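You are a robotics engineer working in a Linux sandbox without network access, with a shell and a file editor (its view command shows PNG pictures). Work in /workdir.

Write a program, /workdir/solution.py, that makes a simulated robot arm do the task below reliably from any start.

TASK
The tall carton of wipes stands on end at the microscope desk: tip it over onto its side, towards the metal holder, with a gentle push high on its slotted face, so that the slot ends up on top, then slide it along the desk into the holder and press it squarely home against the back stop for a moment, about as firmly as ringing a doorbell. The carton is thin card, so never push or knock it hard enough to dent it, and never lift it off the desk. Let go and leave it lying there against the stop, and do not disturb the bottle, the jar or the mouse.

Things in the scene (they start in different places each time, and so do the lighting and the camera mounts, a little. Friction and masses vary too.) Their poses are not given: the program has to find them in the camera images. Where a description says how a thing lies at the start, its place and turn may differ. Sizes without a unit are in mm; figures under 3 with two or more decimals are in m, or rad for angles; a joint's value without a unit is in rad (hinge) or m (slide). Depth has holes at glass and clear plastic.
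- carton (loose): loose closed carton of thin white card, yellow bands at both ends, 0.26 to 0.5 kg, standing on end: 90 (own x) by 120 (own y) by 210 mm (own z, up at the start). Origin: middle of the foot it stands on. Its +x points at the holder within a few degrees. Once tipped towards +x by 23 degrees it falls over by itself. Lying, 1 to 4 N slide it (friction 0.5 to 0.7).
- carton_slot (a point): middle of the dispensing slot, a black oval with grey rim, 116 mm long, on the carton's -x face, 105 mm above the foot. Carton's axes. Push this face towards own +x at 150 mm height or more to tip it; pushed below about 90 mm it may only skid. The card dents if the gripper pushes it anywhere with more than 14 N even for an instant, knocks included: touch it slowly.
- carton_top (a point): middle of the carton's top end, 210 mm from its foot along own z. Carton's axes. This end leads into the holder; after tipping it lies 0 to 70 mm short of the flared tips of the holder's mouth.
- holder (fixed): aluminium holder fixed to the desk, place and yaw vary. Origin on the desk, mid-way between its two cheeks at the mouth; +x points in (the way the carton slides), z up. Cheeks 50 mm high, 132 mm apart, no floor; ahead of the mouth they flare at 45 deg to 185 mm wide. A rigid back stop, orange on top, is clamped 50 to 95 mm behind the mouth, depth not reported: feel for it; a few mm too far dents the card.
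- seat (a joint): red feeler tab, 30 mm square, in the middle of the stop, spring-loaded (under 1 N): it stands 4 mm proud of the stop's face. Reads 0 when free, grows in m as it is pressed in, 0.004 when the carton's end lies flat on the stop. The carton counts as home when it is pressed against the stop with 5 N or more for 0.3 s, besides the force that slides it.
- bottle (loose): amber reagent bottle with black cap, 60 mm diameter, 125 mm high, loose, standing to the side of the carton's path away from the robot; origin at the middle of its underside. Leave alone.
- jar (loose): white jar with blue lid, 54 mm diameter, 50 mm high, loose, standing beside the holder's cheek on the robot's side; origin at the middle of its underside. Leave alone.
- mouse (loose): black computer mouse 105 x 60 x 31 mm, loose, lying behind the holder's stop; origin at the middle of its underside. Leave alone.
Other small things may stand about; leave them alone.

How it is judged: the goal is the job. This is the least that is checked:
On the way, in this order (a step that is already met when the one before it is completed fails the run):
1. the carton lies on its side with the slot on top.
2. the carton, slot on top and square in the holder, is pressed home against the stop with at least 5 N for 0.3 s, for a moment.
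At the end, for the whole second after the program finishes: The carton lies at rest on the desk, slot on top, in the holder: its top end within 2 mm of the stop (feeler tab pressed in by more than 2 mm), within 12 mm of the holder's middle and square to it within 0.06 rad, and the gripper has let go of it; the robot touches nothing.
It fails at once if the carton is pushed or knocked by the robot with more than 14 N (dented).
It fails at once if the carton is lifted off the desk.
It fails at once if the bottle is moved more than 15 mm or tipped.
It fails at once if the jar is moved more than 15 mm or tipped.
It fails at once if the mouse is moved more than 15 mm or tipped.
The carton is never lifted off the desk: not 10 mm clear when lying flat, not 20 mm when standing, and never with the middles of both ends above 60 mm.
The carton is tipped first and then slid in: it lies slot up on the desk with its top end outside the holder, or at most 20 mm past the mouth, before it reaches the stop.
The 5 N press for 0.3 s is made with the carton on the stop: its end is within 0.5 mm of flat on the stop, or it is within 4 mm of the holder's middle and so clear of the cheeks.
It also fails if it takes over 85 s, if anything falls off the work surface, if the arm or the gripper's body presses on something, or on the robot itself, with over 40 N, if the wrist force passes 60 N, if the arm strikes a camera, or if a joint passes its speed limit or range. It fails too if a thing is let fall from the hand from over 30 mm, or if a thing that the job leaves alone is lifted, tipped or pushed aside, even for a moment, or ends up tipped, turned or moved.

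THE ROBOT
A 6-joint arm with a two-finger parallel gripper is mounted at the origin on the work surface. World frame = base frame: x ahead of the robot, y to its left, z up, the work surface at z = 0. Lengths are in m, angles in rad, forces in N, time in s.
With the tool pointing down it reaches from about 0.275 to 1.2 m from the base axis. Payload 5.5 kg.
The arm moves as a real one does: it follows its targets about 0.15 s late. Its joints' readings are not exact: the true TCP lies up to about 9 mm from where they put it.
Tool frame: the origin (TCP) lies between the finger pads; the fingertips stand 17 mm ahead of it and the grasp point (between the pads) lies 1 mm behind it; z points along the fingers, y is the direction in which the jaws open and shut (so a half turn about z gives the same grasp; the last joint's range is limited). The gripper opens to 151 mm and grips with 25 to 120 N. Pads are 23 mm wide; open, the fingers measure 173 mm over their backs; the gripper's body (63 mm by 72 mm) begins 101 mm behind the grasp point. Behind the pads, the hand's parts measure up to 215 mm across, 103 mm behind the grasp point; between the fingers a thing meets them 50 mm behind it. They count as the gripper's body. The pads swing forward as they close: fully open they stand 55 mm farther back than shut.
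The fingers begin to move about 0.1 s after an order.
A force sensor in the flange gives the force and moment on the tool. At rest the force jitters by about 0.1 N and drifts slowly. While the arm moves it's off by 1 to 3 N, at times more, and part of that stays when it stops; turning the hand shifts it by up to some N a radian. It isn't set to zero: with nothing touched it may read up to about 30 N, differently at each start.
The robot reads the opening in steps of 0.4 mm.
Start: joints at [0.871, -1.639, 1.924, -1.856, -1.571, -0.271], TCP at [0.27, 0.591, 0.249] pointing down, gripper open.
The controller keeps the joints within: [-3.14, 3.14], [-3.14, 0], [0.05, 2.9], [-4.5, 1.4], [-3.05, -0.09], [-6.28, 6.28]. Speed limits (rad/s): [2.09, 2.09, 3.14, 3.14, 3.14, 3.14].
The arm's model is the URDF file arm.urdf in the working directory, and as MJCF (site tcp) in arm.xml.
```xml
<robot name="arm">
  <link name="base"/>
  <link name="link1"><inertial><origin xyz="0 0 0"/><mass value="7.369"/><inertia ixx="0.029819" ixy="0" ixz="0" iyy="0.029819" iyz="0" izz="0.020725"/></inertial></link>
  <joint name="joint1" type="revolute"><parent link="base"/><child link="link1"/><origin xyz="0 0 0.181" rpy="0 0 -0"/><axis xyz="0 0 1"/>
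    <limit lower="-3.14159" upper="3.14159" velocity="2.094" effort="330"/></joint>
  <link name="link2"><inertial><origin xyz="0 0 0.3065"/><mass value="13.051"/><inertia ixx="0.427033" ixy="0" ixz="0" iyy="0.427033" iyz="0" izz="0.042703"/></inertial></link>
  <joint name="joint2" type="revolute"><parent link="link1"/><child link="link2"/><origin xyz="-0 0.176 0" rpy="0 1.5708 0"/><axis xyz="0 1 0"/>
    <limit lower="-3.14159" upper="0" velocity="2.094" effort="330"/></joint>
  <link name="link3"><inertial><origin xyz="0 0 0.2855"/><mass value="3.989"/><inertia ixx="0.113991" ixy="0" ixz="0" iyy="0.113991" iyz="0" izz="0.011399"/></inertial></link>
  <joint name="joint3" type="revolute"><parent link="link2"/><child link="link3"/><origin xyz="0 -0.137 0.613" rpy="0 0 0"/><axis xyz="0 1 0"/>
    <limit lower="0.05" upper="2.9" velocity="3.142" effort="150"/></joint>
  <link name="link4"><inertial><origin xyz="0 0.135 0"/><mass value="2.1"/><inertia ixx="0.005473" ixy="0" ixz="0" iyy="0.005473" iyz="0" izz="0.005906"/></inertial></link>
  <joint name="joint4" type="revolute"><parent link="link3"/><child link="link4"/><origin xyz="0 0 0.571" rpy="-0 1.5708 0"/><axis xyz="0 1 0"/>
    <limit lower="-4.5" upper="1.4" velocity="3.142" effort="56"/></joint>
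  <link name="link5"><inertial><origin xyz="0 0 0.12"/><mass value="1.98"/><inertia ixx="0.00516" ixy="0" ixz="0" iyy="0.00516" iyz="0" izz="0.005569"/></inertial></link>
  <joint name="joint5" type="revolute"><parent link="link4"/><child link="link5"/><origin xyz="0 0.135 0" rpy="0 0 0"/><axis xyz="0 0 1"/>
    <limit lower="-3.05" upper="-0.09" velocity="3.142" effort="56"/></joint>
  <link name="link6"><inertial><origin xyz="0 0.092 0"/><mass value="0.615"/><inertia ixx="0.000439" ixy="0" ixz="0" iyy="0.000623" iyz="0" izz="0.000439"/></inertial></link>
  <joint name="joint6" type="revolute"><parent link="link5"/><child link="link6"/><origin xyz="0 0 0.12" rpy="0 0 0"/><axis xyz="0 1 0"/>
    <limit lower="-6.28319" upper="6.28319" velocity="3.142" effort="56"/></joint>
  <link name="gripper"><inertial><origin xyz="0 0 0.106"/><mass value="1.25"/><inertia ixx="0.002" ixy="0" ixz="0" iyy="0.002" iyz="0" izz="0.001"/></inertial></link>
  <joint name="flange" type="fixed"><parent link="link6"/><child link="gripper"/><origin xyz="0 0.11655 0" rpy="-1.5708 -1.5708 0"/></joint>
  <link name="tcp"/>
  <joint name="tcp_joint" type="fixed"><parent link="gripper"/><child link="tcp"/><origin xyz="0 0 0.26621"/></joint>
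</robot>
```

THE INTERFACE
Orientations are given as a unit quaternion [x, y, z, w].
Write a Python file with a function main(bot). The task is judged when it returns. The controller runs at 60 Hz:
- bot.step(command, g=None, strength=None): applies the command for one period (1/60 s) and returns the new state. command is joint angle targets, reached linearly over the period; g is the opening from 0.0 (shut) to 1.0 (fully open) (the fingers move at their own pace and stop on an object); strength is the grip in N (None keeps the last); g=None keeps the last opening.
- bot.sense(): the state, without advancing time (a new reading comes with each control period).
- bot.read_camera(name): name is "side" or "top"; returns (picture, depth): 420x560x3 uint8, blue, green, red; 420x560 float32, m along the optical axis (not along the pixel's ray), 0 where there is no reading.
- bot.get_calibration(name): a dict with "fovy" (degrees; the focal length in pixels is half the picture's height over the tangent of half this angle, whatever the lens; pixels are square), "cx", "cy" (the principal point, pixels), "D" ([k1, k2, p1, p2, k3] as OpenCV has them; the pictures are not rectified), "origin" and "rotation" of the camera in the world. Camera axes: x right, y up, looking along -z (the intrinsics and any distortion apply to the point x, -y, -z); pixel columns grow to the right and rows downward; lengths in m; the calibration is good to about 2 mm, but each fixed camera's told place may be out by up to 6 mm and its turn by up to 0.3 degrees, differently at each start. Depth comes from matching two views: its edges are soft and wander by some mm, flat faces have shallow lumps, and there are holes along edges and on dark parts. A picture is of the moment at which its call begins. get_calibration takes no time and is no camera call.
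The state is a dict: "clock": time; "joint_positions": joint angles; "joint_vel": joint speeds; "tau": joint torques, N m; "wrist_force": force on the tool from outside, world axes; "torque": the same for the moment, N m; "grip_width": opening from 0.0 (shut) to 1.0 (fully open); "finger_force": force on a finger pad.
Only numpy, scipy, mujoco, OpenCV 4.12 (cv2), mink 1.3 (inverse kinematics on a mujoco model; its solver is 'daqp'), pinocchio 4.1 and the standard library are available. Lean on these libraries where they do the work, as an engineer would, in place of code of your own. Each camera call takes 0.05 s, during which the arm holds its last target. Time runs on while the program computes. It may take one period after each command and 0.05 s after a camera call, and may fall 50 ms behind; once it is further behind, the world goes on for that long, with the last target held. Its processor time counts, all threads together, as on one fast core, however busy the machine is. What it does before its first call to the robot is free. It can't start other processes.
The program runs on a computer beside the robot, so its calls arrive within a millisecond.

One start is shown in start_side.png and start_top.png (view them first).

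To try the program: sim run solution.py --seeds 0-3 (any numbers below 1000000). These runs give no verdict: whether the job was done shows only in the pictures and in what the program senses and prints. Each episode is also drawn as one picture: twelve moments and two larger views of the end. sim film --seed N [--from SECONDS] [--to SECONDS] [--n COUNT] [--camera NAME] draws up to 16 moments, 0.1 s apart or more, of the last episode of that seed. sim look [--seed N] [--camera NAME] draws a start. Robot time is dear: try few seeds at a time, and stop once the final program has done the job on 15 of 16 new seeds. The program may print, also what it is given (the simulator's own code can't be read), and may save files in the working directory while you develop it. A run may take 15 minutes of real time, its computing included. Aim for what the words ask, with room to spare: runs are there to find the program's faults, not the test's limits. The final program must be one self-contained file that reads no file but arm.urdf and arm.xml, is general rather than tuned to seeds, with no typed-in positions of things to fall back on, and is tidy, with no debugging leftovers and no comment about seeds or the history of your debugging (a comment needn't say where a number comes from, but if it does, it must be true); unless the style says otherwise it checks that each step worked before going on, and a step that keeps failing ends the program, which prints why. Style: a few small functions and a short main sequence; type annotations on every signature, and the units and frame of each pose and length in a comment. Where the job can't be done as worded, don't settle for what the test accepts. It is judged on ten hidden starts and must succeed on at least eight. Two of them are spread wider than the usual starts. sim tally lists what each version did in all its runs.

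View /workdir/start_side.png

View /workdir/start_top.png

```bash
cd /workdir; ls -la; cat arm.xml; sim --help; sim run --help; nproc
```

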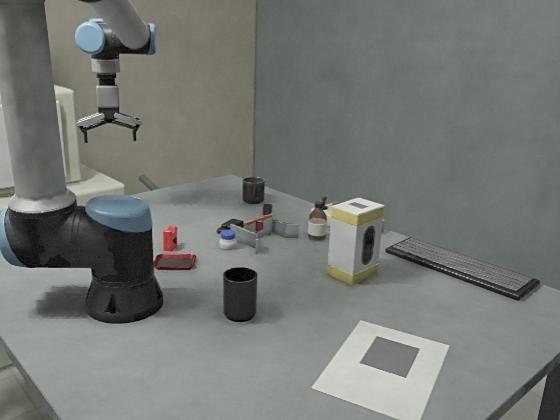

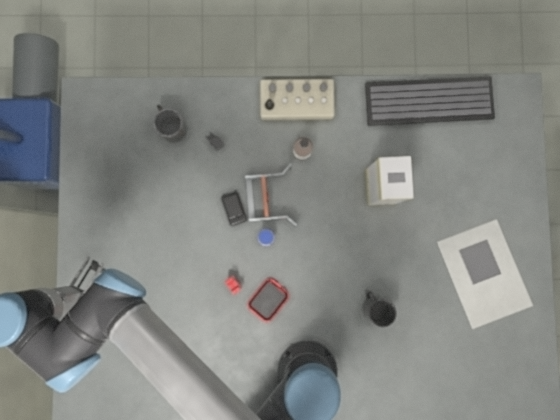

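```text
total 568
drwxr-xr-x  3 agent agent   4096 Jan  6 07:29 .
drwxr-xr-x 23 root  root    4096 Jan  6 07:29 ..
-rw-r--r--  1 agent agent   2863 Jan  1  1970 arm.urdf
-rw-r--r--  1 agent agent   1917 Jan  1  1970 arm.xml
drwxr-xr-x  2 agent agent   4096 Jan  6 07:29 pics
-rw-r--r--  1 agent agent 282987 Jan  1  1970 start_side.png
-rw-r--r--  1 agent agent 272149 Jan  1  1970 start_top.png
<mujoco model="arm">
  <compiler angle="radian" eulerseq="XYZ"/>
  <worldbody>
    <body name="link1" pos="0 0 0.181" euler="0 0 -0">
      <joint name="joint1" axis="0 0 1" range="-3.14159 3.14159" armature="7.42"/>
      <inertial pos="0 0 0" mass="7.369" fullinertia="0.029819 0.029819 0.020725 0 0 0"/>
      <body name="link2" pos="-0 0.176 0" euler="0 1.5708 0">
        <joint name="joint2" axis="0 1 0" range="-3.14159 0" armature="7.43"/>
        <inertial pos="0 0 0.3065" mass="13.051" fullinertia="0.427033 0.427033 0.042703 0 0 0"/>
        <body name="link3" pos="0 -0.137 0.613" euler="0 0 0">
          <joint name="joint3" axis="0 1 0" range="0.05 2.9" armature="2.79"/>
          <inertial pos="0 0 0.2855" mass="3.989" fullinertia="0.113991 0.113991 0.011399 0 0 0"/>
          <body name="link4" pos="0 0 0.571" euler="-0 1.5708 0">
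            <joint name="joint4" axis="0 1 0" range="-4.5 1.4" armature="0.85"/>
            <inertial pos="0 0.135 0" mass="2.1" fullinertia="0.005473 0.005473 0.005906 0 0 0"/>
            <body name="link5" pos="0 0.135 0" euler="0 0 0">
              <joint name="joint5" axis="0 0 1" range="-3.05 -0.09" armature="0.842"/>
              <inertial pos="0 0 0.12" mass="1.98" fullinertia="0.00516 0.00516 0.005569 0 0 0"/>
              <body name="link6" pos="0 0 0.12" euler="0 0 0">
                <joint name="joint6" axis="0 1 0" range="-6.28319 6.28319" armature="0.833"/>
                <inertial pos="0 0.092 0" mass="0.615" fullinertia="0.000439 0.000623 0.000439 0 0 0"/>
                <body name="gripper" pos="0 0.11655 0" euler="-1.5708 -1.5708 0">
                  <inertial pos="0 0 0.106" mass="1.25" diaginertia="0.002 0.002 0.001"/>
                  <site name="tcp" pos="0 0 0.26621"/>
                </body>
              </body>
            </body>
          </body>
        </body>
      </body>
    </body>
  </worldbody>
</mujoco>usage: sim [-h] {run,look,film,tally} ...

positional arguments:
  {run,look,film,tally}

options:
  -h, --help            show this help message and exit
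usage: sim run [-h] [--seeds SEEDS] [--film] program

positional arguments:
  program

options:
  -h, --help     show this help message and exit
  --seeds SEEDS
  --film
4
```

```bash
cd /workdir; mkdir -p data; cat > grab.py <<'E'
import pickle,time,os,numpy as np
def main(bot):
    d={'s':bot.sense()}
    for n in ('top','side'):
        d[n]=[bot.read_camera(n) for _ in range(4)]
        d[n+'_cal']=bot.get_calibration(n)
    k=len(os.listdir('data'))
    pickle.dump(d,open(f'data/{k}.pkl','wb'))
    print(k,d['s'],d['top_cal'],d['side_cal'])
E
sim run grab.py --seeds 0-0; sim look --help; ls data pics
```

```text
seed 0: ran (1.7 s)
  peaks (forces smoothed over 0.04 s; joint_speed as a share of its limit): {'wrist_N': 0.03, 'joint_speed': 0.0}
  printed:
    0 {'clock': 0.0, 'joint_positions': array([ 0.87098387, -1.6387088 ,  1.9242308 , -1.85629395, -1.57080006,
           -0.27104187]), 'joint_vel': array([ 0.00091298, -0.00031729, -0.0015531 , -0.00090213, -0.00149166,
           -0.00029673]), 'tau': array([ 1.22709502e-02, -4.09435831e+01, -4.70105582e+01, -4.50422091e+00,
           -4.88434564e-03,  4.92191726e-03]), 'wrist_force': array([  3.815566  ,   6.565985  , -10.94906299]), 'torque': array([ 0.15864124, -0.21389752, -0.0718723 ]), 'finger_force': 0.0, 'grip_width': 1.0010212201591513} {'fovy': 47.85891491841945, 'cx': 280.05021270871515, 'cy': 205.96991046918416, 'D': array([0.02758389, 0.        , 0.        , 0.        , 0.        ]), 'origin': array([0.38097658, 0.07485535, 1.52201516]), 'rotation': array([-0.03753046,  0.03872874,  0.70863988, -0.70350627])} {'fovy': 42.50338180390155, 'cx': 263.8622786524352, 'cy': 199.39705843950588, 'D': array([0.00489324, 0.        , 0.        , 0.        , 0.        ]), 'origin': array([-0.53376165, -1.12740588,  0.6670551 ]), 'rotation': array([ 0.54664997, -0.21098221, -0.28448437,  0.75876805])}
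1 run
usage: sim look [-h] [--seed SEED] [--camera CAMERA]

options:
  -h, --help       show this help message and exit
  --seed SEED
  --camera CAMERA
data:
0.pkl

pics:
```

```bash
cd /workdir; sim run grab.py --seeds 1-7 | grep -v -e '^ ' ; ls data pics; cat > v.py <<'E'
import pickle,cv2,numpy as np,glob
ims=[];ss=[]
for k in range(8):
    d=pickle.load(open(f'data/{k}.pkl','rb'))
    ims.append(d['top'][0][0]);ss.append(d['side'][0][0])
    print(d['top_cal']['origin'],d['side_cal']['origin'])
for n,a in (('t',ims),('s',ss)):
    cv2.imwrite(f'{n}.png',np.vstack([np.hstack(a[0:3]),np.hstack(a[3:6]),np.hstack(a[6:8]+[a[0]*0])]))
E
python3 v.py
```

View /workdir/t.png

View /workdir/s.png

```text
seed 1: ran (1.7 s)
seed 2: ran (1.7 s)
seed 3: ran (1.7 s)
seed 4: ran (1.7 s)
seed 5: ran (1.7 s)
seed 6: ran (1.7 s)
seed 7: ran (1.7 s)
7 run
data:
0.pkl
1.pkl
2.pkl
3.pkl
4.pkl
5.pkl
6.pkl
7.pkl

pics:
[0.38097658 0.07485535 1.52201516] [-0.53376165 -1.12740588  0.6670551 ]
[0.37384846 0.10158373 1.55060598] [-0.53749931 -1.10966336  0.70474983]
[0.36258168 0.08510922 1.5437269 ] [-0.53455331 -1.11273808  0.68254893]
[0.38792967 0.08558495 1.5492943 ] [-0.55421521 -1.10355153  0.66775065]
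[0.36512981 0.07278189 1.54479702] [-0.51925823 -1.14100707  0.69687503]
[0.36167697 0.07625406 1.52648602] [-0.55147528 -1.1310498   0.68678018]
[0.40122556 0.07040219 1.53582298] [-0.53357375 -1.12535794  0.68057177]
[0.37435129 0.09635367 1.53348385] [-0.55222617 -1.11529099  0.68653433]
```

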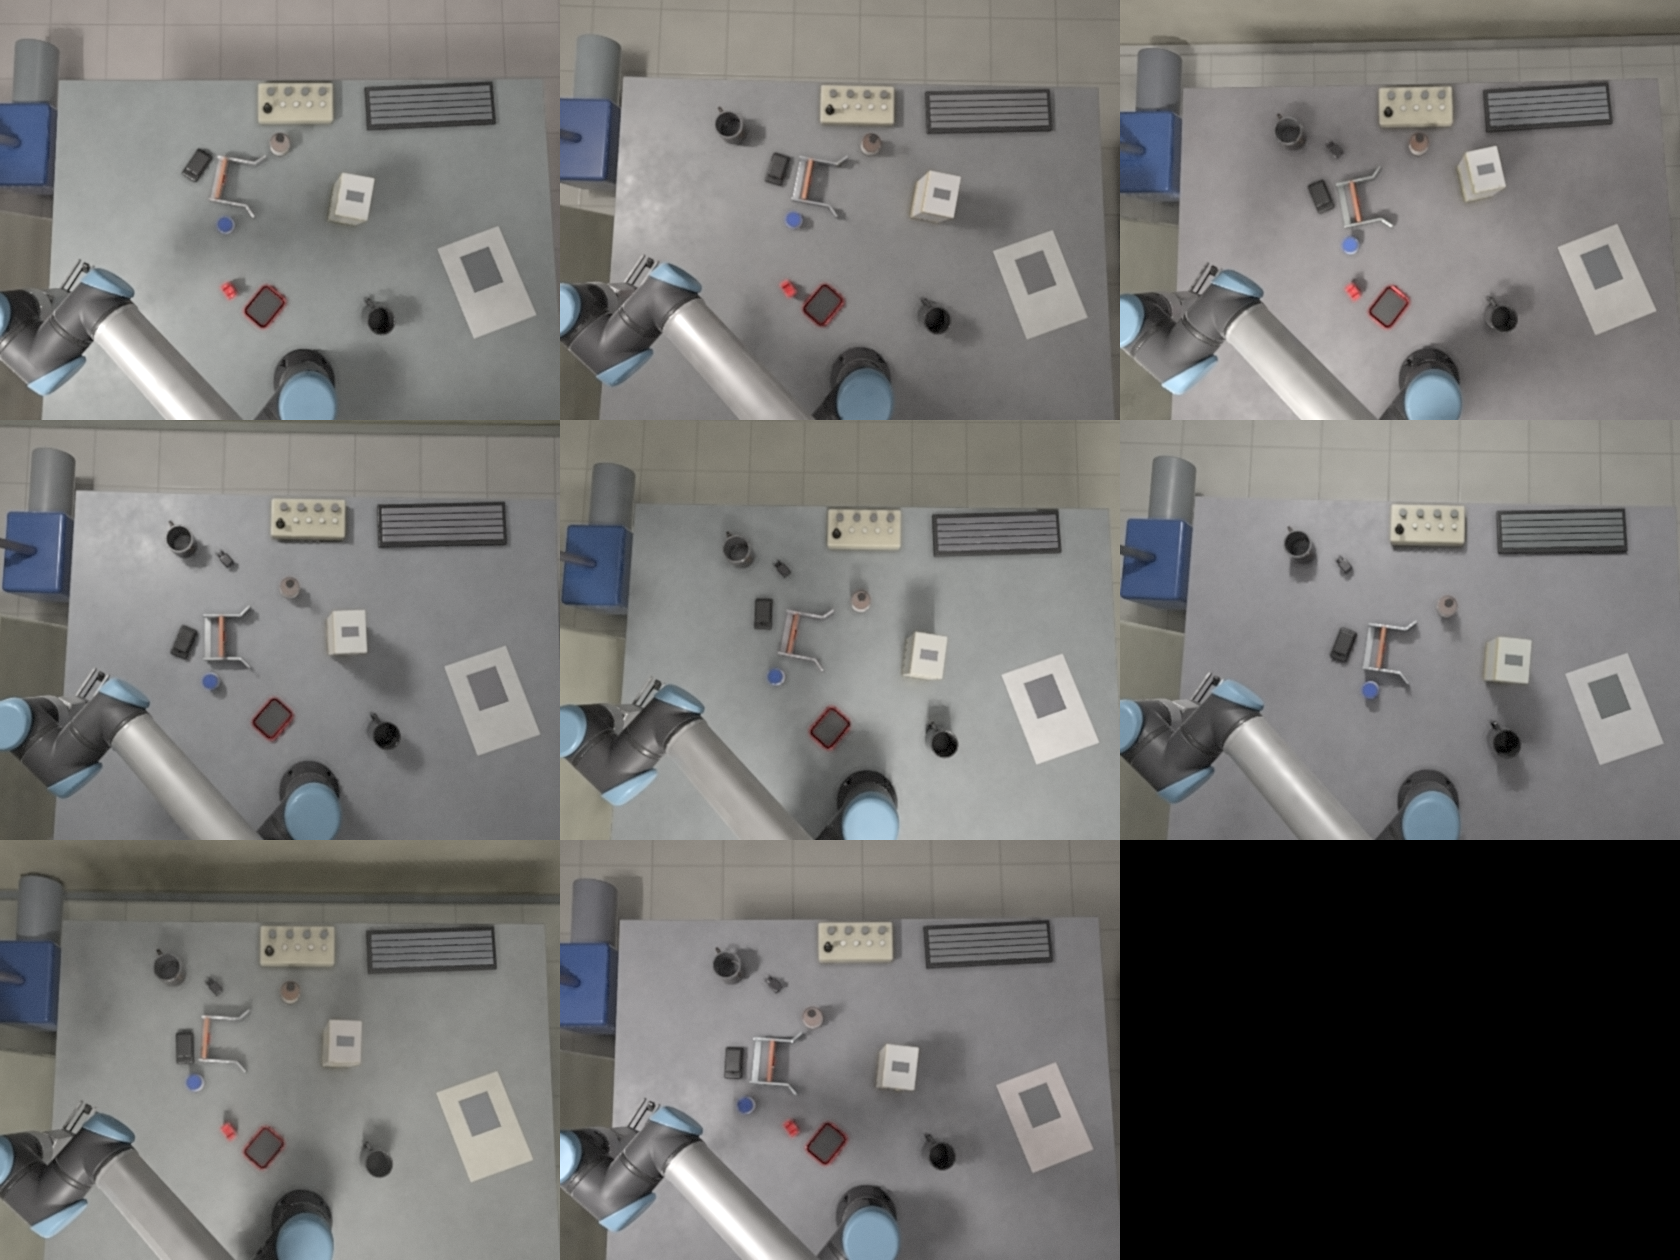

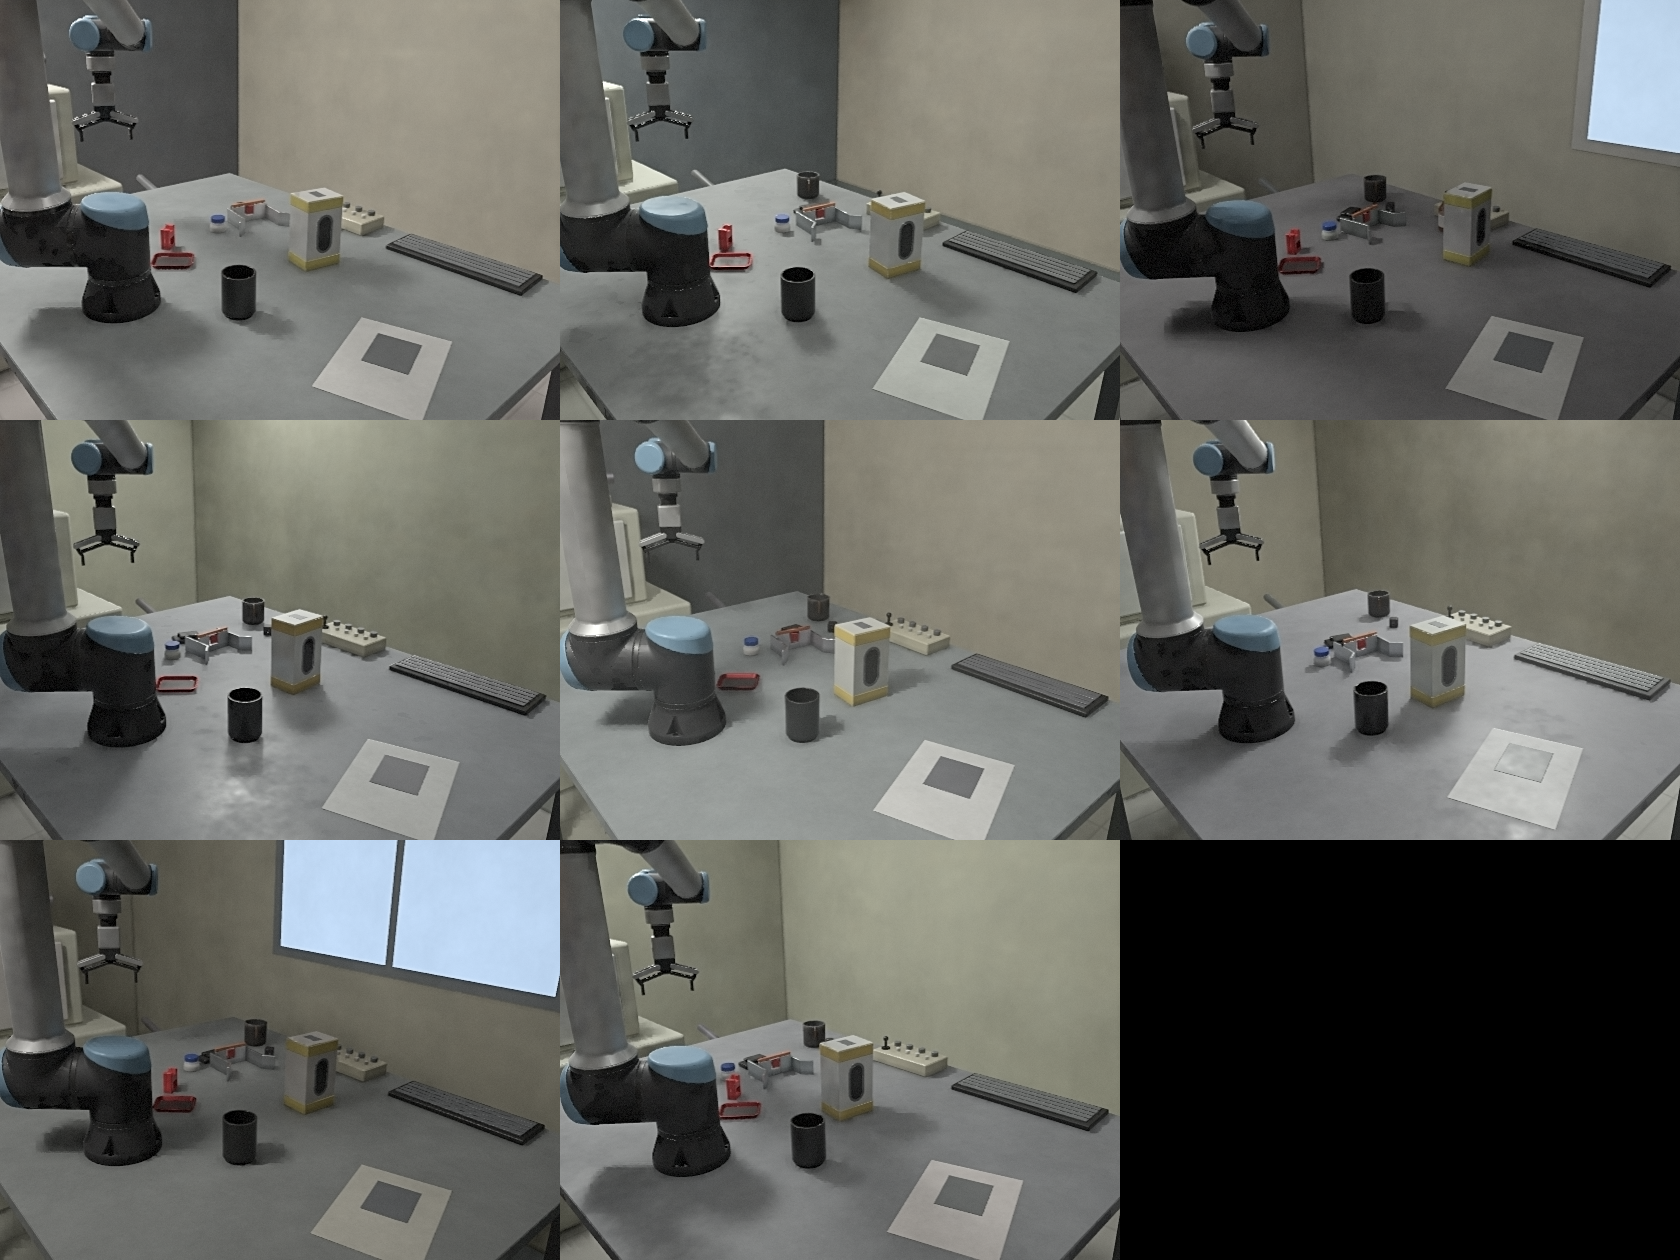

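```bash
cd /workdir; cat > v.py <<'E'
import pickle,cv2,numpy as np
from scipy.spatial.transform import Rotation as R
def cloud(dep,c):
    f=210/np.tan(np.radians(c['fovy'])/2);K=np.array([[f,0,c['cx']],[0,f,c['cy']],[0,0,1]])
    u,v=np.meshgrid(np.arange(560.),np.arange(420.))
    n=cv2.undistortPoints(np.dstack([u,v]).reshape(-1,1,2),K,c['D']).reshape(420,560,2)
    p=np.dstack([n[...,0],-n[...,1],-np.ones_like(u)])*dep[...,None]
    return p@R.from_quat(c['rotation']).as_matrix().T+c['origin']
if __name__=='__main__':
  rows=[]
  for k in range(4):
    d=pickle.load(open(f'data/{k}.pkl','rb'))
    D=np.array([x[1] for x in d['top']]);D[D==0]=np.nan
    print(np.nanmedian(np.nanstd(D,0)))
    P=cloud(np.nanmedian(D,0),d['top_cal'])
    z=P[...,2];m=np.abs(z)<.015
    A=np.c_[P[m][:,:2],np.ones(m.sum())];co=np.linalg.lstsq(A,z[m],rcond=None)[0];print(co,np.std(z[m]-A@co),np.nanmedian(z[(z>.19)&(z<.23)&(P[...,1]<0.05)&(P[...,0]>.3)]))
    im=np.mean([x[0] for x in d['top']],0).astype(np.uint8)
    h=cv2.applyColorMap(np.clip(np.nan_to_num((z+.01)/.08*255),0,255).astype(np.uint8),cv2.COLORMAP_JET);h[np.isnan(z)]=0
    h2=cv2.applyColorMap(np.clip(np.nan_to_num((z-.17)/.06*255),0,255).astype(np.uint8),cv2.COLORMAP_JET);h2[np.isnan(z)]=0
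    h[z>.15]=h2[z>.15]
    rows.append(np.hstack([cv2.resize(a[140:260,180:400],None,fx=4,fy=4,interpolation=cv2.INTER_NEAREST) for a in (im,h)]))
  cv2.imwrite('t.png',np.vstack(rows))
E
python3 v.py 2>/dev/null
```

View /workdir/t.png

```text
0.0030284221
[-0.00035352  0.00140226  0.00520038] 0.0027367550109292137 0.21405264378006228
0.0031687806
[0.00194691 0.00033084 0.00431663] 0.002835161487795661 0.21474973790164809
0.0031218505
[-0.00169134  0.00383651  0.00342277] 0.0030321367586665796 0.2110795255462029
0.0031087203
[-2.57475485e-05 -3.66546157e-03 -2.03383397e-03] 0.0032753972918421036 0.20820559662704796
```

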